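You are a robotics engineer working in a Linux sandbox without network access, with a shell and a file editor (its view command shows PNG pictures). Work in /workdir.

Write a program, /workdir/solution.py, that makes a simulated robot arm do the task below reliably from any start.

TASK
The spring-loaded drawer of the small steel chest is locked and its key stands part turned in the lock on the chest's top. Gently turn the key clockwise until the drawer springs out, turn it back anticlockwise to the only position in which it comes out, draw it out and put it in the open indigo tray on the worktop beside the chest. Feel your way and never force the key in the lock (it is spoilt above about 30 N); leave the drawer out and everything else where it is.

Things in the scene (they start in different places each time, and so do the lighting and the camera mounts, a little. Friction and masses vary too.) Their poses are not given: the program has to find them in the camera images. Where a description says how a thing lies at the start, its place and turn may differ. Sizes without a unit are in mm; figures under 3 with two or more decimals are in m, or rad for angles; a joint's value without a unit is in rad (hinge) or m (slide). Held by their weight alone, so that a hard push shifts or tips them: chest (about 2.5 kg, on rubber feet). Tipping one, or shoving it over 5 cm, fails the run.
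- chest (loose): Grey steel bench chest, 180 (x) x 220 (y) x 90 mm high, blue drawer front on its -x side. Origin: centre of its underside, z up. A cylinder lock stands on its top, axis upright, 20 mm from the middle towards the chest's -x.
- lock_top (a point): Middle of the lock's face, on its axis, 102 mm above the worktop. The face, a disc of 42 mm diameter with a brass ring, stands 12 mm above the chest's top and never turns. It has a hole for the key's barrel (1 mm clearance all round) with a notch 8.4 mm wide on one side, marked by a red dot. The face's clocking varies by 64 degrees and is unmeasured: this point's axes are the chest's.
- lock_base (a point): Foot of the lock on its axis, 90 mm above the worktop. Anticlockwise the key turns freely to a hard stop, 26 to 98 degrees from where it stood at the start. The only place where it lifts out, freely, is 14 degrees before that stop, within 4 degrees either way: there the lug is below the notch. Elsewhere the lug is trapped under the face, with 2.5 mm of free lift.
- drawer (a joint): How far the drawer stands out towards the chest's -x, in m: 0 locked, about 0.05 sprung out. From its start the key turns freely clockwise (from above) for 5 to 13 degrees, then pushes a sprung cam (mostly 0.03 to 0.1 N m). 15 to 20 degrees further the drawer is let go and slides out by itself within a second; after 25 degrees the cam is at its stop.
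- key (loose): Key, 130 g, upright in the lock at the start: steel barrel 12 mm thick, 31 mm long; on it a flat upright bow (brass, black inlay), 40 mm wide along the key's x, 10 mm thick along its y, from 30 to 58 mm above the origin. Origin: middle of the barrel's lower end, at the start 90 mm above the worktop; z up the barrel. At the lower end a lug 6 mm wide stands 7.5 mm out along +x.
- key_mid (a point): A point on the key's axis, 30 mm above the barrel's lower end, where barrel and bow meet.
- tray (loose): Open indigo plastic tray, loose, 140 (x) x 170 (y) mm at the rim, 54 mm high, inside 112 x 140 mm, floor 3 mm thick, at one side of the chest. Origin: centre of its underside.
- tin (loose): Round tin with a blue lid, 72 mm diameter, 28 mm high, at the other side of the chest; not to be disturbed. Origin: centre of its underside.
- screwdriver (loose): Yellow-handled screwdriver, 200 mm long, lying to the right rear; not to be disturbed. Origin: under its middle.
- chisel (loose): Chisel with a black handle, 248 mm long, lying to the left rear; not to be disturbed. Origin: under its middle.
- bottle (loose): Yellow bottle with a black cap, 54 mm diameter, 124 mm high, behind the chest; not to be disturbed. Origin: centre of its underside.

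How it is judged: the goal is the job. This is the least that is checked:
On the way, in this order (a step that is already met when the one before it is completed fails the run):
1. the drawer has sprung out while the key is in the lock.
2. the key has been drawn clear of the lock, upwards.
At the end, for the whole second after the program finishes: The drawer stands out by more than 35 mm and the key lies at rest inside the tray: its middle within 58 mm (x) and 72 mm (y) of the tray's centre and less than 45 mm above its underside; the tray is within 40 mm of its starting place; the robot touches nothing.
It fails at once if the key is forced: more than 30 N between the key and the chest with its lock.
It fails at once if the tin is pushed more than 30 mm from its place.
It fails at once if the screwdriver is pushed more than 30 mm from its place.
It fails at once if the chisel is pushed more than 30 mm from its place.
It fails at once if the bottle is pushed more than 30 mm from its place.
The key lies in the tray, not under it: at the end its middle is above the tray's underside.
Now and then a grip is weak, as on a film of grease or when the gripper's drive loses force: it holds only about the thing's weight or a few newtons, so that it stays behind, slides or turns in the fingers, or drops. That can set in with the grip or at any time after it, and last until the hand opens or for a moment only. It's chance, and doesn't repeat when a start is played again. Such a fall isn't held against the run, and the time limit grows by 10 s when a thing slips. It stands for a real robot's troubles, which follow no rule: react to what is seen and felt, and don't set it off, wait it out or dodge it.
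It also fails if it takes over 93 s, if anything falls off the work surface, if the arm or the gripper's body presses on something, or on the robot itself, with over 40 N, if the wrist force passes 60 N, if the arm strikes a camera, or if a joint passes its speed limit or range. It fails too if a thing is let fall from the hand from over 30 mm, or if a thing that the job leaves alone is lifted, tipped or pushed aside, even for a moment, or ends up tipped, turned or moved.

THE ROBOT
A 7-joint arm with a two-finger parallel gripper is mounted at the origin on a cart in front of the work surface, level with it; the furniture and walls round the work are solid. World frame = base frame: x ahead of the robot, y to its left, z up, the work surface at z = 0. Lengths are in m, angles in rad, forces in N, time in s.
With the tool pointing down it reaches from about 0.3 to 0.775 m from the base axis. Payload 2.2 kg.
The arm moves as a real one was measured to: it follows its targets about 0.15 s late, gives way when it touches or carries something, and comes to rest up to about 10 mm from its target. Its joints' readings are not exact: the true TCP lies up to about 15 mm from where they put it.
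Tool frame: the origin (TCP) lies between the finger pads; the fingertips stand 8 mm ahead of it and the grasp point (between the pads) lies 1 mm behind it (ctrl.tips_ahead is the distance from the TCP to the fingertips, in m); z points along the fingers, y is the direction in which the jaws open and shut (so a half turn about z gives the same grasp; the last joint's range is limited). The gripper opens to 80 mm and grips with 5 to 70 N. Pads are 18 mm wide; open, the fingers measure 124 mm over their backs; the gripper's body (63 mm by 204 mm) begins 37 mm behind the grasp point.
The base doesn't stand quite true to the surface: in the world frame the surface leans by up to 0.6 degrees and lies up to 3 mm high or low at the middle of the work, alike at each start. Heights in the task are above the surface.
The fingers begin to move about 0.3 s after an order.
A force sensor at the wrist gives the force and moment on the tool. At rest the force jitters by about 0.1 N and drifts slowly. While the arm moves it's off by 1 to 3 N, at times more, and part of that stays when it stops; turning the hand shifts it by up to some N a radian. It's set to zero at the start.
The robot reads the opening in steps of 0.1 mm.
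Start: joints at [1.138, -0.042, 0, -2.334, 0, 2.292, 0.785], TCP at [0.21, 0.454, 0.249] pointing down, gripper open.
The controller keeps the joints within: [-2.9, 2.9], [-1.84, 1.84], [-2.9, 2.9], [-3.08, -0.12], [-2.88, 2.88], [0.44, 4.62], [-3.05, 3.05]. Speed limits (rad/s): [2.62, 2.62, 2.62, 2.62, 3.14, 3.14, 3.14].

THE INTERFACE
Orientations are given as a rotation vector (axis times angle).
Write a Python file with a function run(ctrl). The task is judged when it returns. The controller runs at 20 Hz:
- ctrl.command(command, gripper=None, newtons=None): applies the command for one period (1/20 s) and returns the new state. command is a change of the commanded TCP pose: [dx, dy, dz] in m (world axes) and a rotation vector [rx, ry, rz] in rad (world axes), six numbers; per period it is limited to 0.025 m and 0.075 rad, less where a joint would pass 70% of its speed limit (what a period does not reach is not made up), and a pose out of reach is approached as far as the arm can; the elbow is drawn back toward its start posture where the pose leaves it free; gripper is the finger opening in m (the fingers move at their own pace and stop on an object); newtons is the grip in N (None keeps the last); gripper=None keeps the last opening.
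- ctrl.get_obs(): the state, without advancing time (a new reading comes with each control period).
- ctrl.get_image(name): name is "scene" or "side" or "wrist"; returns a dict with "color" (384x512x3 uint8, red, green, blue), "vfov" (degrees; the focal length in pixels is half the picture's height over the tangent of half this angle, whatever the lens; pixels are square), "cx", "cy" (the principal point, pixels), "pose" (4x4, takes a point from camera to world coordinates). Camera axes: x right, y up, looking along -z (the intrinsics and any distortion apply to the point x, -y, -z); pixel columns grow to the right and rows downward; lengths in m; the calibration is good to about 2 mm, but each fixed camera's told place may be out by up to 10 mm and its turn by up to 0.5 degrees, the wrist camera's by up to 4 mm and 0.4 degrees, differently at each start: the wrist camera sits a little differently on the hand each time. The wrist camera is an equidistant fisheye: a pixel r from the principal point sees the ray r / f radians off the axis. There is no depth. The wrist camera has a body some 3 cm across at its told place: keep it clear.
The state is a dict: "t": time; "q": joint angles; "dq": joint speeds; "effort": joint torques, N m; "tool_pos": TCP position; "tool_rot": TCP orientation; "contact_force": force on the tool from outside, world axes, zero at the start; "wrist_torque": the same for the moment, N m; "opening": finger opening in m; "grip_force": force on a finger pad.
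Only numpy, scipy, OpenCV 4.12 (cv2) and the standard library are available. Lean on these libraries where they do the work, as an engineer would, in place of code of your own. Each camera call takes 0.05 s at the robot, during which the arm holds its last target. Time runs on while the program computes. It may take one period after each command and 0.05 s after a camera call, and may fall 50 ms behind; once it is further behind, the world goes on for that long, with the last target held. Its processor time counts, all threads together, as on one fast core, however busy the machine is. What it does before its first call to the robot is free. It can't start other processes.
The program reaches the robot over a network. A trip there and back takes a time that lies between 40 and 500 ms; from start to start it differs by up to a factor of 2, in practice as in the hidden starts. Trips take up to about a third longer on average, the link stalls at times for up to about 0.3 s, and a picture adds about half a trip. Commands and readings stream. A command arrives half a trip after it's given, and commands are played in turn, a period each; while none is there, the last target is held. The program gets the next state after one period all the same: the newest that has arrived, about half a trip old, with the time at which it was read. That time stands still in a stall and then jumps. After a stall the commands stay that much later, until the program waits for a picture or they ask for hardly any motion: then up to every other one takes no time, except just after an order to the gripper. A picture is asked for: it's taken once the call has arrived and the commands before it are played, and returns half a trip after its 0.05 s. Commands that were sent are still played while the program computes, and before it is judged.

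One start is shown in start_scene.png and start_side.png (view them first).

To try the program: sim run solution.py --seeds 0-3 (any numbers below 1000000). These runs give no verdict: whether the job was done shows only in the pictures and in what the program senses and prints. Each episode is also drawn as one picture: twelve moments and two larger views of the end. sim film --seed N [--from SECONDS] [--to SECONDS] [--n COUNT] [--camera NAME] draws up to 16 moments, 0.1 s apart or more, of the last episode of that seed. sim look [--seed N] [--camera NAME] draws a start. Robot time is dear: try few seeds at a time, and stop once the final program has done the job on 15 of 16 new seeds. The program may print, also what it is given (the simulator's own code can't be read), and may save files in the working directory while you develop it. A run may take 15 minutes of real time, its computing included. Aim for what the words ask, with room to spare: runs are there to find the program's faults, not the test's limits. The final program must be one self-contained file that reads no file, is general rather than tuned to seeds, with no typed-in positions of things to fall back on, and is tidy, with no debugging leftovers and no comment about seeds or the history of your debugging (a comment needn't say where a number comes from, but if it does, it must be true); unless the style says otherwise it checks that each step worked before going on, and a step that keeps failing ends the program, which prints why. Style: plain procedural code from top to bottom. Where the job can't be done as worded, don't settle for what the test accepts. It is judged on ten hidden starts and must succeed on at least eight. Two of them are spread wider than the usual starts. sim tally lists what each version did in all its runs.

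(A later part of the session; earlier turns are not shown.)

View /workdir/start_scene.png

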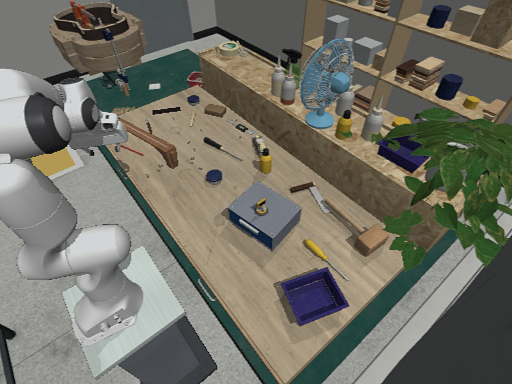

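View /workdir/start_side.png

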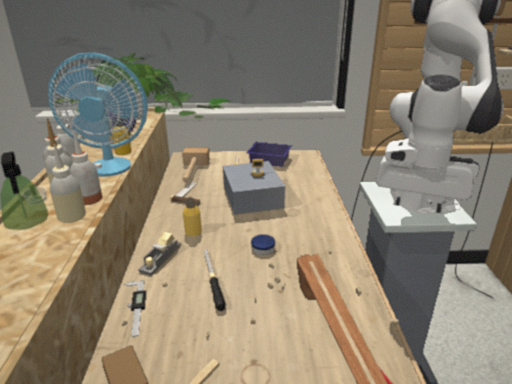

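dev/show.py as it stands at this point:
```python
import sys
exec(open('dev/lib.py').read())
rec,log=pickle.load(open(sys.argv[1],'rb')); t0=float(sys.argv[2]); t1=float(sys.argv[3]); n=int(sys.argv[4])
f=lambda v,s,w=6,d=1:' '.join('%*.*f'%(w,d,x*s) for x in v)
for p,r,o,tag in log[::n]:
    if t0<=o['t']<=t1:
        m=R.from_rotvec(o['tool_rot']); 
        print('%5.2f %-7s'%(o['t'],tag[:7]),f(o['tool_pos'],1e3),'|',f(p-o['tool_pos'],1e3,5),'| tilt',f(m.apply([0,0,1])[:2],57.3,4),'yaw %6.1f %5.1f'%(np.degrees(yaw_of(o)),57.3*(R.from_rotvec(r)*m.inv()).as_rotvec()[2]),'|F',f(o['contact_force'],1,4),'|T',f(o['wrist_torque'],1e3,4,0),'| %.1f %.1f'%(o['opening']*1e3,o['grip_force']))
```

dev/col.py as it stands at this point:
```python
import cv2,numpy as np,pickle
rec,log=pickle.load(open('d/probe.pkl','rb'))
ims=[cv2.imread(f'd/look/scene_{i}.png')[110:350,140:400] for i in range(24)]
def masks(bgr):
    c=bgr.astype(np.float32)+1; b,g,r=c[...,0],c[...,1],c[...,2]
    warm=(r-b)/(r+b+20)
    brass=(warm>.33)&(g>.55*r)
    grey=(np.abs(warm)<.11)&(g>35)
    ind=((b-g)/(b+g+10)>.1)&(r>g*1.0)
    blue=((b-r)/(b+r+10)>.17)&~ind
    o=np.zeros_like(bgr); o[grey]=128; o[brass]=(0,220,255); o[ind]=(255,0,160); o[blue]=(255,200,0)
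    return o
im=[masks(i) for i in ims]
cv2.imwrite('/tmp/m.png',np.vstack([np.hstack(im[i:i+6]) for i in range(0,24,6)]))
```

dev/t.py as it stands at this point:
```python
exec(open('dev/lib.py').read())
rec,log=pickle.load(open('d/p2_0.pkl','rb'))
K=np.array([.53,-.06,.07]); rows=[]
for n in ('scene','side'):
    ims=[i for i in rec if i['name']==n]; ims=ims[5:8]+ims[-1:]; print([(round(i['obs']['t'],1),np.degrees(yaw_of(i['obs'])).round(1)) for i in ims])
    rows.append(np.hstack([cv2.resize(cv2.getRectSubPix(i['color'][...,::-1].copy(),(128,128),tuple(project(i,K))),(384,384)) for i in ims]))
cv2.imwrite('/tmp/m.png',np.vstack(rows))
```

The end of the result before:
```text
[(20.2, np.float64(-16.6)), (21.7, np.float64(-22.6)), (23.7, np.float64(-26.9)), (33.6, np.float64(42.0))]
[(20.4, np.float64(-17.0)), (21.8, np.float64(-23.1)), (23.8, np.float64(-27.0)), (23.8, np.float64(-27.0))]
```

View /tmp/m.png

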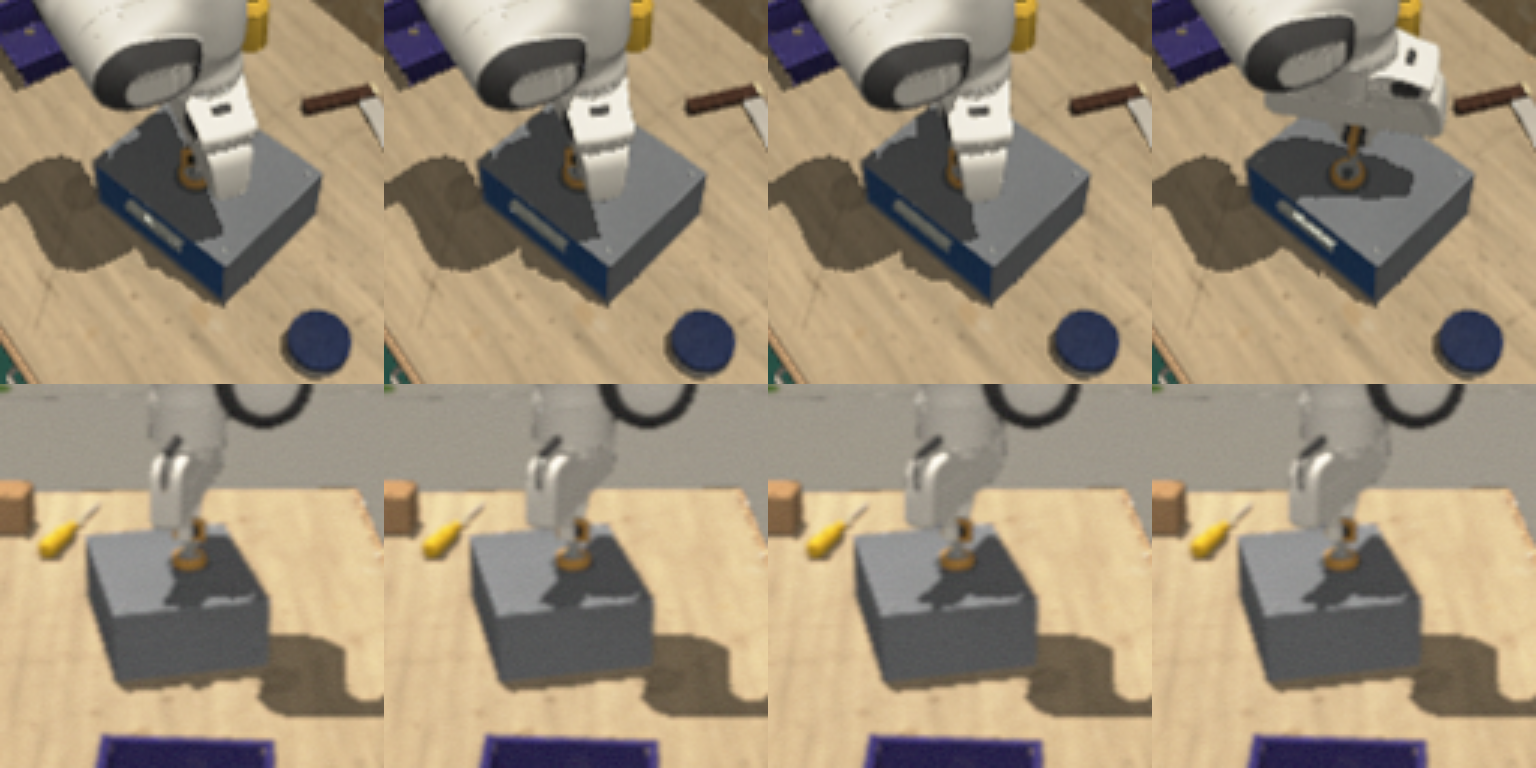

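```bash
cd /workdir; cat > solution.py <<'E'
"""Unlock the chest's drawer with its key, draw the key and lay it in the tray.

Poses of things are (x, y, z, yaw).  Poses of the hand are (x, y, z, tilt about
x, tilt about y, yaw); with no tilt the fingers point straight down.
"""
import itertools

import cv2
import numpy as np
from scipy.optimize import least_squares
from scipy.spatial.transform import Rotation

DEG = np.pi / 180
PERIOD = 0.05

CHEST_HALF = np.array([0.090, 0.110])
CHEST_HEIGHT = 0.090
LOCK_OFFSET = 0.020         # from the lock's axis to the chest's middle
LOCK_HEIGHT = 0.012
DOT_RADIUS = 0.017          # from the lock's axis to the red dot
TRAY_HALF = np.array([0.070, 0.085])
TRAY_FLOOR_HALF = np.array([0.056, 0.070])
TRAY_HEIGHT = 0.054
TRAY_FLOOR = 0.003
KEY_LENGTH = 0.058
BOW_THICKNESS = 0.010
GRIP_HEIGHT = 0.046         # TCP above the barrel's lower end

BODY_HALF = np.array([0.0315, 0.102])
BODY_ABOVE_TCP = 0.038
SENSOR_LEVER = 0.25         # wrist moment per newton of sideways force on the key

TURN_GRIP = 12.0            # light, so that the fingers yield before the key is forced
CARRY_GRIP = 30.0
MAX_TORQUE = 0.16
MAX_SIDE_FORCE = 10.0
MAX_PULL = 5.5
TRIES = 4


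# ---------------------------------------------------------------- geometry

def wrap(angle, period=2 * np.pi):
    return (angle + period / 2) % period - period / 2


def heading(yaw):
    return np.array([np.cos(yaw), np.sin(yaw)])


def place(points, pose):
    """Points of a thing's own frame, in the world."""
    c, s = heading(pose[3])
    return np.asarray(points) @ [[c, s, 0], [-s, c, 0], [0, 0, 1]] + pose[:3]


def gap_to_rectangle(points, pose, half):
    """Level distance of points from a rectangle, negative inside it."""
    c, s = heading(pose[3])
    over = np.abs((np.asarray(points)[..., :2] - pose[:2]) @ [[c, -s], [s, c]]) - half
    return np.linalg.norm(np.maximum(over, 0), axis=-1) + np.minimum(over.max(-1), 0)


def rectangle(half, z):
    return np.array([(x * half[0], y * half[1], z) for x in (-1, 1) for y in (-1, 1)])


def circle(radius, z):
    angles = np.linspace(0, 2 * np.pi, 32, endpoint=False)
    return np.c_[radius * heading(angles).T, np.full(len(angles), z)]


def rounded_box(half, z, radius):
    ways = np.array([w for w in itertools.product((-1, 0, 1), repeat=3) if any(w)], float)
    ways /= np.linalg.norm(ways, axis=1, keepdims=True)
    corners = np.array(list(itertools.product((-1, 1), repeat=3)))
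    return np.vstack([c * (np.array(half) - radius) + radius * ways[(ways * c >= 0).all(1)]
                      for c in corners]) + [0, 0, z]


# Each solid is the convex hull of its points.  Bow and ring are in the key's frame.
CHEST = np.vstack([rectangle(CHEST_HALF, 0), rectangle(CHEST_HALF, CHEST_HEIGHT)])
TRAY = np.vstack([rectangle(TRAY_FLOOR_HALF, 0), rectangle(TRAY_HALF, TRAY_HEIGHT)])
BOW = rounded_box((0.020, 0.0048, 0.014), 0.044, 0.0028)
RING = np.vstack([circle(0.0207, 0.002), circle(0.0207, 0.009), circle(0.0187, 0.011)])


# ---------------------------------------------------------------- cameras

def take_picture(robot, name):
    image = dict(robot["ctrl"].get_image(name))
    image["fisheye"] = name == "wrist"
    image["focal"] = image["color"].shape[0] / 2 / np.tan(image["vfov"] * DEG / 2)
    image["turn"] = np.array(image["pose"])[:3, :3]
    image["eye"] = np.array(image["pose"])[:3, 3]
    if name == "wrist":
        image["eye"] += image["turn"] @ robot["camera_shift"]
    image["color"] = image["color"].astype(np.float32)
    robot["obs"] = robot["ctrl"].get_obs()
    return image


def project(image, points):
    p = (np.asarray(points) - image["eye"]) @ image["turn"] * [1, -1, -1]
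    r = np.hypot(p[..., 0], p[..., 1]) + 1e-12
    scale = np.arctan2(r, p[..., 2]) / r if image["fisheye"] else 1 / p[..., 2]
    return p[..., :2] * (image["focal"] * scale)[..., None] + [image["cx"], image["cy"]]


def on_plane(image, pixels, z):
    """Where the rays through pixels meet the level plane at height z."""
    u = (np.asarray(pixels, float) - [image["cx"], image["cy"]]) / image["focal"]
    r = np.linalg.norm(u, axis=-1, keepdims=True) + 1e-12
    angle = r if image["fisheye"] else np.arctan(r)
    rays = np.concatenate([u * np.sin(angle) / r, np.cos(angle)], -1) * [1, -1, -1]
    rays = rays @ image["turn"].T
    return image["eye"] + rays * (z - image["eye"][2]) / rays[..., 2:]


def level_grid(x_range, y_range, z, cell):
    x, y = np.meshgrid(np.arange(*x_range, cell), np.arange(*y_range, cell), indexing="ij")
    return np.dstack([x, y, np.full_like(x, z)])


def colours_at(image, grid):
    pixels = project(image, grid).astype(np.float32)
    return cv2.remap(image["color"], pixels[..., 0], pixels[..., 1], cv2.INTER_LINEAR)


def silhouette(image, points, grow=0):
    """Mask of the picture that the convex hull of points covers."""
    mask = np.zeros(image["color"].shape[:2], np.uint8)
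    cv2.fillConvexPoly(mask, cv2.convexHull(np.round(project(image, points)).astype(np.int32)), 1)
    return cv2.dilate(mask, np.ones((2 * grow + 1, 2 * grow + 1))) > 0


def yellowness(colour):
    """About 0 for steel, 0.2 for wood, 0.5 for brass, below 0 for blue; much the same in shade."""
    warm, blue = colour[..., 0] + colour[..., 1], 2 * colour[..., 2]
    return (warm - blue) / (warm + blue + 20)


def is_indigo(colour):
    red, green, blue = np.moveaxis(colour, -1, 0)
    return (blue - green > 2 + 0.04 * green) & (red > green + 1)


def mean_in_ring(values, inner, outer, cell):
    n = int(outer / cell)
    radius = np.hypot(*np.mgrid[-n:n + 1, -n:n + 1]) * cell
    kernel = ((radius >= inner) & (radius <= outer)).astype(np.float32)
    return cv2.filter2D(values.astype(np.float32), -1, kernel / kernel.sum())


def largest_outline(mask):
    """Outline pixels of the mask's largest patch, without those on the picture's border."""
    mask = cv2.morphologyEx(mask.astype(np.uint8), cv2.MORPH_CLOSE, np.ones((3, 3)))
    mask = cv2.morphologyEx(mask, cv2.MORPH_OPEN, np.ones((3, 3)))
    contours = cv2.findContours(mask, cv2.RETR_EXTERNAL, cv2.CHAIN_APPROX_NONE)[0]
    if not contours:
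        return np.zeros((0, 2))
    pixels = max(contours, key=cv2.contourArea)[::3, 0]
    return pixels[((pixels > 1) & (pixels < np.array(mask.shape[::-1]) - 2)).all(1)]


def fit_outline(image, pixels, solids, guesses, height_weight=0.0):
    """Pose at which the solids' joint silhouette runs through pixels, and the median misfit."""
    if len(pixels) < 30:
        return np.array(guesses[0]), np.inf
    eye = image["eye"]
    seen = (on_plane(image, pixels, eye[2] - 1) - eye)[:, :2]

    def outside(solid, pose):
        rays = place(solid, pose) - eye
        flat = rays[:, :2] / -rays[:, 2:]
        hull = flat[cv2.convexHull(flat.astype(np.float32), returnPoints=False)[:, 0]]
        normals = (np.roll(hull, -1, 0) - hull)[:, ::-1] * [1, -1]
        normals /= np.linalg.norm(normals, axis=1, keepdims=True) + 1e-12
        return (seen @ normals.T - (normals * hull).sum(1)).max(1)

    def misfit(pose):
        edge = np.min([outside(solid, pose) for solid in solids], 0) * image["focal"]
        return np.r_[edge, np.full(20, height_weight * (pose[2] - guesses[0][2]))]

    def solve(guess, loss):
        return least_squares(misfit, guess, loss=loss, x_scale=[0.01, 0.01, 0.01, 0.2], max_nfev=20)

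    best = min((solve(guess, "soft_l1") for guess in guesses), key=lambda fit: fit.cost)
    best = solve(best.x, "cauchy")
    return best.x, np.median(np.abs(best.fun[:len(pixels)]))


# ---------------------------------------------------------------- finding things

def survey_worktop(scene):
    """Rough places of chest, tray and yellow things, from the fixed camera."""
    cell = 0.004
    within_reach = (0.25, 0.85), (-0.60, 0.60)

    grid = level_grid(*within_reach, CHEST_HEIGHT + 0.02, cell)
    colour = colours_at(scene, grid)
    yellow = yellowness(colour)
    wood = np.median(yellow)
    steel = (yellow < 0.6 * wood) & (colour[..., 1] > 25) & ~is_indigo(colour)
    brass_on_steel = (mean_in_ring(np.clip(yellow - 0.6 * wood, 0, 0.3), 0, 0.024, cell)
                      * mean_in_ring(steel, 0.045, 0.07, cell) ** 6)
    lock = grid.reshape(-1, 3)[brass_on_steel.argmax()]

    around_lock = np.vstack([circle(0.17, 0), circle(0.17, CHEST_HEIGHT)]) + [*lock[:2], 0]
    mask = (yellowness(scene["color"]) < 0.55 * wood) & ~is_indigo(scene["color"])
    guesses = [[*lock[:2] + LOCK_OFFSET * heading(yaw), 0, yaw] for yaw in (-0.7, 0, 0.7)]
    chest, misfit = fit_outline(scene, largest_outline(mask & silhouette(scene, around_lock)),
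                                [CHEST], guesses, height_weight=500)
    if misfit > 4:
        raise RuntimeError("the chest is not to be seen")
    chest[3] = wrap(chest[3], np.pi)

    grid = level_grid(*within_reach, 0.04, cell)
    colour = colours_at(scene, grid)
    indigo = mean_in_ring(is_indigo(colour), 0, 0.085, cell)
    if indigo.max() < 0.3:
        raise RuntimeError("the tray is not to be seen")
    tray = np.r_[grid.reshape(-1, 3)[indigo.argmax()][:2], 0, 0]

    yellow_things = grid[mean_in_ring(yellowness(colour) > wood + 0.15, 0, 0.012, cell) > 0.9]
    yellow_things = yellow_things[gap_to_rectangle(yellow_things, chest, CHEST_HALF) > 0.02]
    return chest, tray, yellow_things


def measure_tray(image, rough):
    around = np.vstack([circle(0.16, 0), circle(0.16, TRAY_HEIGHT)]) + rough[:3]
    pixels = largest_outline(is_indigo(image["color"]) & silhouette(image, around))
    guesses = [[*rough[:3], yaw] for yaw in np.arange(4) * np.pi / 4]
    tray, misfit = fit_outline(image, pixels, [TRAY], guesses, height_weight=100)
    return tray if misfit < 2.5 else None


def brass_outline(image, centre):
    """Sub-pixel outer edge of the brass near centre, found along lines from its middle."""
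    near = silhouette(image, circle(0.055, 0) + centre)
    if near.sum() < 500:
        return np.zeros((0, 2))
    steel = np.percentile(yellowness(image["color"])[near], 30)
    colour = image["color"] * np.float32([1, 1, (1 + steel) / (1 - steel)])
    yellow = yellowness(colour)
    mask = (yellow > max(0.55 * np.percentile(yellow[near], 93), 0.1)) & near
    mask = cv2.morphologyEx(mask.astype(np.uint8), cv2.MORPH_OPEN, np.ones((2, 2)))
    count, labels, stats, middles = cv2.connectedComponentsWithStats(cv2.dilate(mask, np.ones((5, 5))))
    if count < 2:
        return np.zeros((0, 2))
    patch = 1 + stats[1:, cv2.CC_STAT_AREA].argmax()

    ways = heading(np.arange(0, 360, 2) * DEG).T
    radii = np.arange(0, stats[patch, 2:4].max(), 0.5)
    x, y = np.moveaxis(middles[patch] + ways[:, None] * radii[:, None], -1, 0).astype(np.float32)
    inside = cv2.remap(mask * (labels == patch), x, y, cv2.INTER_NEAREST)
    strength = cv2.remap(colour[..., 0] + colour[..., 1] - 2 * colour[..., 2], x, y, cv2.INTER_LINEAR)
    last = (inside * np.arange(len(radii))).max(1)
    good = (last > 5) & (last < len(radii) - 7)
    window = last[good, None] + np.arange(-5, 7)
    fall = np.maximum(-np.diff(np.take_along_axis(strength[good], window, 1)), 0) ** 2 + 1e-6
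    edge = ((radii[window[:, 1:]] - 0.25) * fall).sum(1) / fall.sum(1)
    return middles[patch] + ways[good] * edge[:, None]


def measure_upright_key(image, rough):
    """Pose of the key standing in the lock (of its two yaws the one nearer rough's), or None."""
    pixels = brass_outline(image, rough[:3] + [0, 0, 0.02])
    guesses = [rough + [0, 0, 0, turn] for turn in (0, -0.9, 0.9)]
    key, misfit = fit_outline(image, pixels, [BOW, RING], guesses)
    if misfit > 1.0 or abs(key[2] - rough[2]) > 0.03:
        return None
    yellow = yellowness(image["color"])
    steel = np.percentile(yellow[silhouette(image, circle(0.05, 0) + key[:3])], 30)
    bow_top = silhouette(image, place(rectangle((0.017, 0.002), KEY_LENGTH), key))
    if not bow_top.any() or np.mean(yellow[bow_top] > steel + 0.1) < 0.8:
        return None
    key[3] = rough[3] + wrap(key[3] - rough[3], np.pi)
    return key


def measure_notch(image, key):
    """Yaw that the key has with its lug under the red dot, or None if the dot is hidden."""
    colour = image["color"]
    red = (colour[..., 0] - colour[..., 1]) / (colour[..., 0] + colour[..., 1] + 20)
    face = silhouette(image, circle(0.021, LOCK_HEIGHT) + key[:3])
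    peak, brass = red[face].max(), np.percentile(red[face], 85)
    if peak < brass + 0.12:
        return None
    moments = cv2.moments(np.maximum(red - (peak + brass) / 2, 0) * face)
    pixel = np.array([moments["m10"], moments["m01"]]) / moments["m00"]
    x, y, _ = on_plane(image, pixel, key[2] + LOCK_HEIGHT) - key[:3]
    if abs(np.hypot(x, y) - DOT_RADIUS) > 0.002:
        return None
    turn = 48 * DEG + wrap(np.arctan2(y, x) - key[3] - 48 * DEG, np.pi)
    return key[3] + turn if 5 * DEG < turn < 92 * DEG else None


def drawer_travel(before, now, chest):
    """How far the drawer has come out between two pictures, from the worktop it has covered."""
    cell = 0.002
    strip = place(level_grid((-CHEST_HALF[0] - 0.09, -CHEST_HALF[0] + 0.01), (-0.07, 0.07), 0.02, cell),
                  chest)
    then, since = yellowness(colours_at(before, strip)), yellowness(colours_at(now, strip))
    wood = np.percentile(then, 70)
    covered = (then > 0.6 * wood) & (since < 0.5 * wood) & (then - since > 0.35 * wood)
    return np.percentile(covered.sum(0), 70) * cell


def find_loose_key(image, world):
    """Pose of the bow of a key that is out of the lock, on the surface under it, or None."""
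    chest, tray = world["chest"], world["tray"]
    yellow = yellowness(image["color"])
    mask = yellow > (world["brass"] + np.percentile(yellow, 75)) / 2
    mask &= ~silhouette(image, place(RING, world["key"]), grow=3)
    mask = cv2.morphologyEx(mask.astype(np.uint8), cv2.MORPH_OPEN, np.ones((2, 2)))
    best, best_error = None, 0.022
    for contour in cv2.findContours(mask, cv2.RETR_EXTERNAL, cv2.CHAIN_APPROX_SIMPLE)[0]:
        hull = cv2.convexHull(contour)
        if cv2.contourArea(hull) < 150:
            continue
        surface = chest[2] + CHEST_HEIGHT
        middle = on_plane(image, hull[:, 0], surface + BOW_THICKNESS / 2).mean(0)
        if gap_to_rectangle(middle, chest, CHEST_HALF) > 0:
            surface = tray[2]
        corners = on_plane(image, hull[:, 0], surface + BOW_THICKNESS / 2)[:, :2]
        centre, sides, angle = cv2.minAreaRect(corners.astype(np.float32))
        inside = cv2.fillConvexPoly(np.zeros_like(mask), hull, 1) > 0
        brightness = image["color"][..., 0][inside]
        has_inlay = np.mean(brightness < 0.5 * np.percentile(brightness, 80)) > 0.1
        error = abs(max(sides) - 0.041) + abs(min(sides) - 0.029)
        if has_inlay and error < best_error:
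            yaw = (angle + 90 * (sides[1] > sides[0])) * DEG
            best, best_error = np.array([*centre, surface, yaw]), error
    return best


# ---------------------------------------------------------------- moving the arm

def hand_at(position, yaw):
    return np.array([*position, 0, 0, yaw])


def hand_rotation(pose):
    return Rotation.from_rotvec([pose[3], pose[4], 0]) * Rotation.from_euler("xz", [np.pi, pose[5]])


def hand_pose(robot):
    """The hand's measured pose, with its yaw within half a turn of the commanded one."""
    obs = robot["obs"]
    axes = Rotation.from_rotvec(obs["tool_rot"]).as_matrix()
    tilt = np.arcsin([axes[1, 2], -axes[0, 2]])
    level = Rotation.from_rotvec([-tilt[0], -tilt[1], 0]).apply(axes[:, 0])
    yaw = robot["target"][5] + wrap(np.arctan2(level[1], level[0]) - robot["target"][5])
    return np.r_[obs["tool_pos"], tilt, yaw]


def step(robot, change=0.0, **gripper):
    """Shift the commanded pose and wait one period, or longer while the link stalls."""
    ctrl, old, read_at = robot["ctrl"], robot["target"], robot["obs"]["t"]
    new = robot["target"] = old + change
    turn = (hand_rotation(new) * hand_rotation(old).inv()).as_rotvec()
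    robot["obs"] = ctrl.command(np.r_[new[:3] - old[:3], turn], **gripper)
    return robot["obs"]["t"] > read_at


def careful_step(robot, change):
    """A step near or in contact: nothing more is commanded until a new reading has come."""
    fresh = step(robot, change)
    for _ in range(20):
        fresh = fresh or step(robot)


def wait(robot, seconds):
    """Hold still; returns the mean force and moment of the last readings."""
    readings = []
    for _ in range(round(seconds / PERIOD)):
        careful_step(robot, 0.0)
        readings.append(wrench(robot))
    return np.mean(readings[-5:], 0)


def wrench(robot):
    return np.r_[robot["obs"]["contact_force"], robot["obs"]["wrist_torque"]]


def move(robot, goal, speed=0.2, stop=None):
    """Glide to goal in free space; returns False if stop(robot) cut the move short."""
    way = goal - robot["target"]
    seconds = max(np.linalg.norm(way[:3]) / speed, np.linalg.norm(way[3:]) / 0.9) + 0.3
    share = np.linspace(0, 1, int(seconds / PERIOD) + 2)
    for part in np.diff(share ** 2 * (3 - 2 * share)):
        step(robot, way * part)
        if stop and stop(robot):
            return False
    return True


def trim(robot, goal, tolerance):
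    """Work off the error that the joints' friction leaves after a move."""
    wait(robot, 0.25)
    allowed = np.array([tolerance, tolerance, 2 * tolerance, 0.4 * DEG, 0.4 * DEG, 0.5 * DEG])
    for _ in range(40):
        error = goal - hand_pose(robot)
        if (np.abs(error) < allowed).all():
            break
        careful_step(robot, 0.1 * error)


def rise(robot, z):
    goal = robot["target"].copy()
    goal[2] = max(goal[2], z)
    move(robot, goal, speed=0.12)


def lower(robot, z, speed, stop=None):
    """Go straight down to height z; returns True if the hand met something on the way."""
    free = wait(robot, 0.25)
    line = hand_pose(robot)
    pushes = [0.0, 0.0]
    for _ in range(int((line[2] - z + 0.02) / speed / PERIOD)):
        pose = hand_pose(robot)
        pushes.append(wrench(robot)[2] - free[2])
        if min(pushes[-3:]) > 3.0 or pushes[-1] > 8.0:
            step(robot, np.array([0, 0, -0.3 * speed, 0, 0, 0]) * -1)
            return True
        if pose[2] < z + 0.2 * speed or (stop and stop(robot)):
            break
        change = 0.06 * (line - pose)
        change[2] = -speed * PERIOD
        careful_step(robot, change)
    return False


def set_fingers(robot, opening, newtons=None):
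    """Order an opening and wait until the fingers have come to rest; returns the opening."""
    step(robot, gripper=opening, newtons=newtons)
    wait(robot, 0.5)
    for _ in range(20):
        before = robot["obs"]["opening"]
        wait(robot, 0.1)
        if abs(robot["obs"]["opening"] - before) < 0.0003:
            break
    return robot["obs"]["opening"]


def hand_is_empty(robot):
    return robot["obs"]["opening"] < 0.005


def look_from(robot, goal):
    move(robot, goal)
    wait(robot, 0.3)
    return take_picture(robot, "wrist")


def usable_yaws(position):
    """Yaws of the hand at position that leave the last joint well inside its range."""
    return np.arctan2(position[1], position[0]) + np.arange(-105, 196, 5) * DEG


# ---------------------------------------------------------------- looking the work over

def look_over_work(robot):
    """Find chest, tray and key; returns what is known about the world."""
    scene = take_picture(robot, "scene")
    chest, rough_tray, yellow_things = survey_worktop(scene)
    across = rough_tray[:2] - chest[:2]
    height = max(0.33, 0.9 * np.linalg.norm(across))
    yaw = wrap(np.arctan2(across[1], across[0]) + np.pi / 2, np.pi)
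    rough_key = np.r_[place([-LOCK_OFFSET, 0, CHEST_HEIGHT], chest), chest[3]]
    for extra in (0.0, 0.04, 0.08):
        image = look_from(robot, hand_at([*chest[:2] + across / 2, height + extra], yaw))
        tray = measure_tray(image, rough_tray)
        if tray is not None:
            key = measure_upright_key(image, rough_key)
            return {"scene_chest": chest, "tray": tray, "yellow_things": yellow_things,
                    "key": rough_key if key is None else key}
    raise RuntimeError("the wrist camera does not find the tray")


def look_at_key(robot, key, yaw):
    image = look_from(robot, hand_at(key[:3] + [0, 0, 0.11], yaw))
    return image, measure_upright_key(image, key)


def measure_lock(robot, world):
    """Measure key and notch from the side, then the key along its bow.

    Both views must put the lock in the same place, which gives the error in the
    wrist camera's told place.
    """
    yaws = usable_yaws(world["key"])
    for turn in np.array([-70, -50, 100, -85]) * DEG:
        side_yaw = np.clip(world["key"][3] + turn, yaws[0], yaws[-1])
        side, side_key = look_at_key(robot, world["key"], side_yaw)
        notch = None if side_key is None else measure_notch(side, side_key)
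        if notch is None:
            continue
        along, key = look_at_key(robot, side_key, side_key[3])
        if key is None:
            continue
        level_axes = along["turn"].T[:, :2]
        parted = ((along["turn"] - side["turn"]) @ level_axes)[:2]
        shift = np.linalg.solve(parted, side_key[:2] - key[:2])
        if np.linalg.norm(shift) > 0.008:
            continue
        robot["camera_shift"] = level_axes @ shift
        bow_top = silhouette(along, place(rectangle((0.017, 0.002), KEY_LENGTH), key))
        world["brass"] = np.median(yellowness(along["color"])[bow_top])
        key[:2] += shift
        key[3] = (key[3] + side_key[3]) / 2
        chest_yaw = world["scene_chest"][3]
        world["chest"] = np.r_[key[:2] + LOCK_OFFSET * heading(chest_yaw), key[2] - CHEST_HEIGHT, chest_yaw]
        world["key"], world["start_yaw"], world["notch"] = key, key[3], notch
        return
    raise RuntimeError("the key and the lock's red dot could not be measured")


# ---------------------------------------------------------------- the key in the lock

def grip_upright_key(robot, world):
    """Take the bow between the pads; returns True if it sits flat in them."""
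    key = world["key"]
    goal = hand_at(key[:3] + [0, 0, GRIP_HEIGHT], key[3])
    step(robot, gripper=0.04)
    move(robot, goal + [0, 0, 0.03, 0, 0, 0], speed=0.1)
    if lower(robot, goal[2], 0.035):
        return False
    trim(robot, goal, 0.0006)
    robot["unloaded"] = wait(robot, 0.25)
    set_fingers(robot, 0.0, TURN_GRIP)
    return grip_is_sound(robot)


def grip_is_sound(robot):
    obs = robot["obs"]
    return abs(obs["opening"] - BOW_THICKNESS) < 0.0012 and obs["grip_force"] > TURN_GRIP / 2


def let_go_and_look(robot, world):
    """Release the key and measure it anew; returns True if it stands in the lock."""
    key = world["key"].copy()
    key[3] = hand_pose(robot)[5]
    set_fingers(robot, 0.045)
    rise(robot, key[2] + 0.09)
    for turn in (0, -20 * DEG):
        _, seen = look_at_key(robot, key, key[3] + turn)
        if seen is not None and np.linalg.norm(seen[:3] - key[:3]) < 0.01:
            world["key"] = seen
            return True
    return False


def load_on_key(robot):
    """Force and twist on the held key; the moment gives the sideways force with less noise."""
    load = wrench(robot) - robot["unloaded"]
    return np.array([-load[4], load[3]]) / SENSOR_LEVER, load[2], load[5]


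def yielding_step(robot, turn=0.0, lift=0.0):
    """Turn or lift the key, keeping the hand upright and giving way to sideways force."""
    side, push, _ = load_on_key(robot)
    give = 6e-5 * np.clip(side - np.clip(side, -0.3, 0.3), -8, 8)
    lift += 5e-5 * max(push - 2.0, 0)
    careful_step(robot, np.r_[give, lift, -0.04 * hand_pose(robot)[3:5], turn])


def turn_key(robot, yaw, speed, tolerance):
    """Turn the held key to yaw; returns "done", "slipped" or "blocked"."""
    twists = [0.0]
    for _ in range(60 + int(abs(yaw - hand_pose(robot)[5]) / speed / PERIOD)):
        error = yaw - hand_pose(robot)[5]
        side, _, twist = load_on_key(robot)
        twists.append(-np.sign(error) * twist)
        if min(twists[-2:]) > MAX_TORQUE or np.linalg.norm(side) > MAX_SIDE_FORCE:
            for _ in range(4):
                yielding_step(robot, turn=-np.sign(error) * 0.8 * DEG)
            return "blocked"
        if not grip_is_sound(robot):
            return "slipped"
        if abs(error) < tolerance:
            return "done"
        rate = np.clip(1.8 * abs(error), 2.5 * DEG, speed)
        yielding_step(robot, turn=np.sign(error) * rate * PERIOD)
    return "blocked"


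def spring_drawer(robot, world):
    """Turn clockwise in small steps, watching the drawer; returns True once it is out."""
    def travel():
        return drawer_travel(world["shut"], take_picture(robot, "scene"), world["scene_chest"])

    for turn in np.arange(20, 50, 2) * DEG:
        outcome = turn_key(robot, world["start_yaw"] - turn, 10 * DEG, 1.0 * DEG)
        if outcome != "done" or travel() > 0.006:
            for _ in range(4):
                wait(robot, 0.25)
                if travel() > 0.038:
                    return True
            if outcome != "done":
                return False
    return False


def lift_key(robot, world):
    """Lift the held key; returns "out", "slipped" or "trapped"."""
    start = robot["target"][2]
    seated = hand_pose(robot)[2]
    pulls = [0.0, 0.0]
    for _ in range(160):
        risen = hand_pose(robot)[2] - seated
        side, push, _ = load_on_key(robot)
        pulls.append(-push)
        if hand_is_empty(robot):
            return "slipped"
        if risen > 0.034:
            return "out"
        if min(pulls[-3:]) > MAX_PULL or pulls[-1] > 2 * MAX_PULL or np.linalg.norm(side) > MAX_SIDE_FORCE:
            break
        yielding_step(robot, lift=(0.012 if risen < LOCK_HEIGHT else 0.03) * PERIOD)
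    drop = robot["target"][2] - start + 0.002
    for _ in range(10):
        yielding_step(robot, lift=-drop / 10)
    wait(robot, 0.3)
    return "trapped"


def draw_key(robot, world):
    """Turn back to the notch and lift, feeling either side of it; returns True if the key is out."""
    for offset in np.array([0, -3.5, 3.5, -7, 7]) * DEG:
        if turn_key(robot, world["notch"] + offset, 20 * DEG, 0.6 * DEG) != "done":
            return False
        outcome = lift_key(robot, world)
        if outcome != "trapped":
            return outcome == "out"
    return False


def unlock(robot, world):
    for _ in range(TRIES):
        if grip_upright_key(robot, world):
            if "shut" not in world:
                world["shut"] = take_picture(robot, "scene")
            if spring_drawer(robot, world):
                return
        print("the drawer is not out yet: taking a new grip")
        if not let_go_and_look(robot, world):
            raise RuntimeError("the key is no longer to be seen in the lock")
    raise RuntimeError("the drawer does not spring out under a gentle turn")


def withdraw(robot, world):
    """Get the held key out of the lock; returns True if it is still in the hand then."""
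    for attempt in range(TRIES):
        if (attempt == 0 or grip_upright_key(robot, world)) and draw_key(robot, world):
            step(robot, newtons=CARRY_GRIP)
            return True
        print("the key has not come with the hand: looking for it")
        if not let_go_and_look(robot, world):
            return False
    raise RuntimeError("the key does not come out under a gentle pull")


# ---------------------------------------------------------------- the key into the tray

def body_clearance(world, position, yaw):
    """Room round the gripper's body, with the TCP at position, from all that is high enough."""
    body = np.r_[position, yaw]
    underside = position[2] + BODY_ABOVE_TCP - 0.006
    points = place(level_grid((-1, 1.1), (-1, 1.01), 0, 0.2).reshape(-1, 3) * [*BODY_HALF, 0], body)
    gaps = [0.04]
    if underside < world["chest"][2] + CHEST_HEIGHT:
        drawer = np.r_[place([-0.04, 0, 0], world["chest"]), world["chest"][3]]
        gaps += [gap_to_rectangle(points, box, CHEST_HALF).min() for box in (world["chest"], drawer)]
        gaps += list(gap_to_rectangle(world["yellow_things"], body, BODY_HALF))
    if underside < world["tray"][2] + TRAY_HEIGHT:
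        gaps.append(gap_to_rectangle(points, world["tray"], TRAY_HALF).min())
    return min(gaps)


def plan_laying(robot, world):
    """Yaw of the hand over the tray, and the way along the jaws in which to lay the key."""
    tray, now = world["tray"], robot["target"][5]

    def merit(choice):
        yaw, way = choice
        room = min(body_clearance(world, [*tray[:2] + shift * way, tray[2] + 0.03], yaw)
                   for shift in (-KEY_LENGTH / 2, KEY_LENGTH / 4))
        return room + 0.008 * abs(way @ heading(tray[3] + np.pi / 2)) - 0.004 * abs(yaw - now)

    return max(((yaw, side * heading(yaw + np.pi / 2)) for yaw in usable_yaws(tray) for side in (-1, 1)),
               key=merit)


def carry(robot, goal):
    """Carry the key level to goal; returns False if it is lost on the way."""
    if not move(robot, goal, speed=0.15, stop=hand_is_empty):
        return False
    trim(robot, goal, 0.003)
    return not hand_is_empty(robot)


def lay_upright_key(robot, world):
    """Stand the key on the tray's floor, then let it lean down on one finger."""
    tray = world["tray"]
    yaw, way = plan_laying(robot, world)
    foot = tray[:2] - way * KEY_LENGTH / 2
    floor = tray[2] + TRAY_FLOOR
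    if not carry(robot, hand_at([*foot, hand_pose(robot)[2]], yaw)):
        return
    above = robot["target"].copy()
    above[2] = floor + GRIP_HEIGHT + 0.035
    if not move(robot, above, speed=0.1, stop=hand_is_empty):
        return
    if not lower(robot, floor + GRIP_HEIGHT - 0.015, 0.02, stop=hand_is_empty):
        print("the key did not touch the tray's floor")
    opening = 0.03
    set_fingers(robot, opening)
    end = hand_at([*foot + way * (KEY_LENGTH + 0.004 - opening / 2), floor + 0.029], yaw)
    move(robot, end, speed=0.035)
    wait(robot, 0.3)


def lay_flat_key(robot, world):
    """Lower a key that was picked up lying as far as the tray's rim lets the hand go."""
    tray = world["tray"]
    yaw, _ = plan_laying(robot, world)
    if not carry(robot, hand_at([*tray[:2], hand_pose(robot)[2]], yaw)):
        return
    lowest = tray[2] + TRAY_HEIGHT - BODY_ABOVE_TCP + 0.007
    above = robot["target"].copy()
    above[2] = lowest + 0.04
    move(robot, above, speed=0.1)
    lower(robot, lowest, 0.025, stop=hand_is_empty)
    set_fingers(robot, robot["obs"]["opening"] + 0.012)


def search_for_key(robot, world):
    """Look for the released key below the hand, then along its way from lock to tray."""
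    here, lock, tray = hand_pose(robot), world["key"][:2], world["tray"][:2]
    rise(robot, 0.19)
    step(robot, gripper=0.08)
    for spot, height in ((here[:2], 0.22), ((lock + tray) / 2, 0.33), (lock, 0.28), (tray, 0.28)):
        yaws = usable_yaws(spot)
        image = look_from(robot, hand_at([*spot, height], np.clip(here[5], yaws[0], yaws[-1])))
        bow = find_loose_key(image, world)
        if bow is not None:
            return bow
    raise RuntimeError("the key is nowhere to be seen")


def pick_up_loose_key(robot, world, bow):
    """Grip the lying key across its bow and raise it; returns True if it is held."""
    position = bow[:3] + [0, 0, robot["ctrl"].tips_ahead]
    now = robot["target"][5]

    def merit(yaw):
        askew = abs(wrap(yaw + np.pi / 2 - bow[3], np.pi))
        return min(body_clearance(world, position, yaw), 0.012) - 0.006 * askew - 0.001 * abs(yaw - now)

    yaw = max(usable_yaws(bow), key=merit)
    if body_clearance(world, position, yaw) < 0.003:
        raise RuntimeError("the key has fallen where the hand has no room to take it")
    clear = world["chest"][2] + CHEST_HEIGHT + 0.05
    move(robot, hand_at([*bow[:2], clear], yaw))
    above = hand_at(position + [0, 0, 0.03], yaw)
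    move(robot, above, speed=0.1)
    trim(robot, above, 0.002)
    lower(robot, position[2] - 0.012, 0.02)
    set_fingers(robot, 0.0, CARRY_GRIP)
    rise(robot, clear)
    return not hand_is_empty(robot)


def put_in_tray(robot, world, held):
    if held:
        lay_upright_key(robot, world)
    for attempt in range(TRIES):
        bow = search_for_key(robot, world)
        if gap_to_rectangle(bow, world["tray"], TRAY_FLOOR_HALF) < 0:
            return
        print("the key lies outside the tray")
        if attempt < TRIES - 1 and pick_up_loose_key(robot, world, bow):
            lay_flat_key(robot, world)
    raise RuntimeError("the key could not be brought into the tray")


def run(ctrl):
    robot = {"ctrl": ctrl, "obs": ctrl.get_obs(), "target": np.zeros(6), "camera_shift": np.zeros(3)}
    robot["target"] = hand_pose(robot)
    try:
        world = look_over_work(robot)
        measure_lock(robot, world)
        unlock(robot, world)
        print("the drawer is out")
        held = withdraw(robot, world)
        print("the key is out of the lock")
        put_in_tray(robot, world, held)
        print("done: the key lies in the tray")
    except RuntimeError as reason:
        print("stopped:", reason)
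E
cat > dev/harness.py <<'E'
import pickle, os, time, traceback, numpy as np
np.set_printoptions(precision=4,suppress=True,linewidth=200)
G={'__name__':'sol'}; exec(compile(open('solution.py').read(),'solution.py','exec'),G)
LOG=[];REC=[];TAG=[''];RB={};EV=[]
def wrapf(name,show=True):
    f=G[name]
    def g(*a,**k):
        TAG.append(name)
        try: r=f(*a,**k)
        finally: TAG.pop()
        EV.append((RB['r']['obs']['t'] if RB else 0,name,r))
        if show: print('  %5.1f %s -> %s'%(RB['r']['obs']['t'] if RB else 0,name,r))
        for x in a:
            if isinstance(x,dict) and 'tray' in x: RB['w']=x
        return r
    G[name]=g
for n in 'grip_upright_key spring_drawer lift_key let_go_and_look lay_upright_key lay_flat_key find_loose_key pick_up_loose_key carry'.split(): wrapf(n)
for n in 'measure_tray measure_upright_key measure_notch drawer_travel turn_key lower trim measure_lock set_fingers move'.split(): wrapf(n,False)
_s=G['step']; _p=G['take_picture']
HOOK=[]
def step(robot,change=0.0,**k):
    for h in HOOK: k=h(robot,k) or k
    r=_s(robot,change,**k); RB['r']=robot; LOG.append((robot['target'].copy(),G['hand_pose'](robot),robot['obs'],'/'.join(t[:9] for t in TAG[1:]))); return r
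def pic(robot,name):
    im=_p(robot,name); RB['r']=robot; c=dict(im); c['color']=im['color'].astype(np.uint8); c['t']=robot['obs']['t']; c['name']=name; c['tag']='/'.join(TAG[1:]); REC.append(c); return im
G['step']=step; G['take_picture']=pic
def run(ctrl):
    try: G['run'](ctrl)
    except Exception: traceback.print_exc(file=__import__('sys').stdout)
    w=dict(RB.get('w',{})); w.pop('shut',0)
    if 'notch' in w:
        print('  notch %.1f start %.1f chest %.1f'%tuple(np.degrees([w['notch']-w['start_yaw'],w['start_yaw'],w['chest'][3]])),'key',w['key'],'tray',w['tray'],'shift',RB['r']['camera_shift'],'brass %.2f'%w['brass'])
        L=[l for l in LOG if 'spring' in l[3]]
        if L: print('  cw %.1f maxTz %.3f'%(np.degrees(w['start_yaw']-min(l[1][5] for l in L)),max(l[2]['wrist_torque'][2] for l in L)),'travel',[int(e[2]*1000) for e in EV if e[1]=='drawer_travel'])
    f='d/r_%d.pkl'%len([f for f in os.listdir('d') if f.startswith('r_')]); pickle.dump((REC,LOG,w,EV),open(f,'wb')); print(' ',f)
E
cat > dev/show.py <<'E'
import sys,pickle,numpy as np
rec,log,w,ev=pickle.load(open(f'd/r_{sys.argv[1]}.pkl','rb')); t0=float(sys.argv[2]); t1=float(sys.argv[3]); n=int(sys.argv[4])
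f=lambda v,s,w=6,d=1:' '.join('%*.*f'%(w,d,x*s) for x in v)
for c,m,o,tag in log[::n]:
    if t0<=o['t']<=t1:
        print('%5.2f'%o['t'],f(m[:3],1e3),'|',f((c-m)[:3],1e3,5),'|',f(m[3:5],57.3,4),'yaw %6.1f %4.1f'%(57.3*m[5],57.3*(c-m)[5]),'|F',f(o['contact_force'],1,4),'|T',f(o['wrist_torque'],1e3,4,0),'| %.1f %.1f'%(o['opening']*1e3,o['grip_force']),tag)
E
cat > dev/sol.py <<'E'
import sys; sys.path.insert(0,'/workdir'); sys.dont_write_bytecode=True
from solution import *
import pickle,time
np.set_printoptions(precision=4,suppress=True,linewidth=200)
def prep(im,fish):
    im=dict(im); im.update(fisheye=fish,focal=192/np.tan(im['vfov']*DEG/2),turn=im['pose'][:3,:3],eye=im['pose'][:3,3].copy(),color=im['color'].astype(np.float32)); return im
def load(i):
    rec,log,w,ev=pickle.load(open(f'd/r_{i}.pkl','rb'))
    for r in rec: r['color']=r['color'].astype(np.float32)
    return rec,log,w,ev
def bgr(im): return im['color'][...,::-1].astype(np.uint8).copy()
E
cat > dev/t.py <<'E'
exec(open('dev/sol.py').read())
sc=pickle.load(open('d/p0_0.pkl','rb'))[2]; out=[]
for i in range(24):
    sc['color']=cv2.imread(f'd/look/scene_{i}.png')[...,::-1].copy(); im=prep(sc,False); t=time.time()
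    c,tr,y=survey_worktop(im); print(i,c,tr,len(y),round(time.time()-t,2)); v=bgr(im)
    for p in project(im,place(CHEST,c)): cv2.circle(v,tuple(p.astype(int)),2,(0,0,255),-1)
    for p in project(im,y): cv2.circle(v,tuple(p.astype(int)),0,(255,0,0),-1)
    cv2.circle(v,tuple(project(im,tr[:3]+[0,0,.04]).astype(int)),2,(0,255,0),-1); out.append(v[110:350,140:400])
cv2.imwrite('/tmp/m.png',np.vstack([np.hstack(out[i:i+6]) for i in range(0,24,6)]))
for i in range(3):
    rec,_=pickle.load(open(f'd/p1_{i}.pkl','rb')); c,tr,y=survey_worktop(prep(rec[1],False)); im=prep(rec[3],True)
    rk=np.r_[place([-LOCK_OFFSET, 0, CHEST_HEIGHT], c), c[3]]
    print(tr,measure_tray(im,tr),rk,measure_upright_key(im,rk))
    for r in rec[4:]:
        im=prep(r,True); k=measure_upright_key(im,rk); print('  ',k,None if k is None else measure_notch(im,k))
E
python3 dev/t.py
```

View /tmp/m.png

```text
0 [ 0.5718  0.0706 -0.0002 -0.2218] [ 0.438 -0.264  0.     0.   ] 239 0.12
1 [ 0.5184 -0.0695 -0.0002  0.1215] [0.53  0.308 0.    0.   ] 239 0.12
2 [ 0.5154 -0.0078 -0.0002 -0.2109] [ 0.578 -0.308  0.     0.   ] 250 0.11
3 [ 0.5422 -0.1029 -0.0002 -0.0864] [ 0.522 -0.372  0.     0.   ] 207 0.12
4 [ 0.5657 -0.0656 -0.0002 -0.2317] [0.566 0.264 0.    0.   ] 229 0.1
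5 [ 0.4993  0.0763 -0.0002 -0.1141] [0.534 0.316 0.    0.   ] 215 0.1
6 [ 0.5043 -0.0862 -0.0002 -0.1097] [0.542 0.14  0.    0.   ] 209 0.1
7 [ 0.4675  0.0074 -0.0001 -0.1282] [0.55  0.272 0.    0.   ] 207 0.11
8 [ 0.5038  0.1005 -0.0001  0.0562] [0.466 0.328 0.    0.   ] 193 0.1
9 [ 0.4717 -0.1243 -0.0002  0.1021] [ 0.57 -0.38  0.    0.  ] 273 0.1
10 [ 0.4868 -0.1253 -0.0003 -0.1688] [ 0.382 -0.396  0.     0.   ] 235 0.1
11 [ 0.4442  0.023  -0.0001 -0.2424] [ 0.554 -0.404  0.     0.   ] 231 0.11
12 [ 0.6016 -0.0704 -0.0002 -0.2168] [ 0.382 -0.276  0.     0.   ] 242 0.1
13 [ 0.6392  0.0429 -0.0001 -0.1467] [ 0.51  -0.216  0.     0.   ] 221 0.1
14 [ 0.5084  0.0218 -0.0002  0.0773] [ 0.558 -0.264  0.     0.   ] 200 0.13
15 [ 0.4786 -0.0219 -0.0002 -0.204 ] [ 0.406 -0.36   0.     0.   ] 251 0.12
16 [ 0.4611  0.0391 -0.0001 -0.1323] [ 0.53  -0.392  0.     0.   ] 247 0.11
17 [ 0.5696 -0.1048 -0.0002 -0.0916] [ 0.47  -0.364  0.     0.   ] 239 0.12
18 [ 0.5631  0.0755 -0.0001 -0.2621] [0.382 0.296 0.    0.   ] 214 0.12
19 [ 0.5802  0.0162 -0.0001 -0.2814] [0.598 0.264 0.    0.   ] 179 0.11
20 [ 0.5674  0.0564 -0.0002  0.0121] [0.554 0.392 0.    0.   ] 267 0.1
21 [ 0.576  -0.0323 -0.0002 -0.2637] [ 0.382 -0.248  0.     0.   ] 171 0.11
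22 [ 0.51   -0.1471 -0.0002  0.0165] [ 0.546 -0.364  0.     0.   ] 190 0.11
23 [ 0.5044 -0.067  -0.0002 -0.2433] [0.562 0.272 0.    0.   ] 236 0.12
[0.562 0.324 0.    0.   ] [ 0.5632  0.3259 -0.0002  1.4985] [ 0.5363 -0.0536  0.0898  0.1816] [ 0.5372 -0.074   0.0781  0.0679]
   [ 0.5388 -0.0591  0.0931  0.0969] 0.7087056630968092
   [ 0.5393 -0.0584  0.0921  0.0771] 0.705913790385903
   [ 0.5404 -0.0589  0.0927  0.0887] None
   [ 0.5386 -0.062   0.092   0.082 ] None
   [ 0.5425 -0.0584  0.0931  0.0988] 0.7205940675373401
   [ 0.5396 -0.0585  0.0931  0.0804] 0.7136569939250046
[0.57  0.256 0.    0.   ] [ 0.5811  0.2331 -0.0041 -0.4433] [ 0.5633 -0.0609  0.0898 -0.1778] [ 0.5738 -0.0855  0.0725 -0.2203]
   [ 0.5738 -0.0699  0.0873 -0.1885] 0.7103579888151634
   [ 0.5756 -0.07    0.0884 -0.2201] 0.7010218805929662
   [ 0.5758 -0.0715  0.0873 -0.2225] None
   [ 0.576  -0.07    0.0878 -0.2167] None
   [ 0.5749 -0.0702  0.0891 -0.205 ] 0.6865332270365256
   [ 0.5748 -0.0704  0.0879 -0.2218] None
[ 0.574 -0.384  0.     0.   ] [ 0.5873 -0.3966  0.0011  0.2993] [ 0.4238  0.0418  0.0898 -0.2029] [ 0.4346  0.033   0.0867 -0.2249]
   [ 0.4372  0.0382  0.0914 -0.2116] 0.1560362377248543
   [ 0.4378  0.0394  0.0917 -0.2363] None
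   [ 0.4385  0.0394  0.0922 -0.2171] 0.12104249381745924
   [ 0.4419  0.0379  0.0911 -0.237 ] None
   [ 0.4377  0.0431  0.0912 -0.2328] 0.15141463847535452
   [ 0.4379  0.0397  0.0921 -0.2203] None
```

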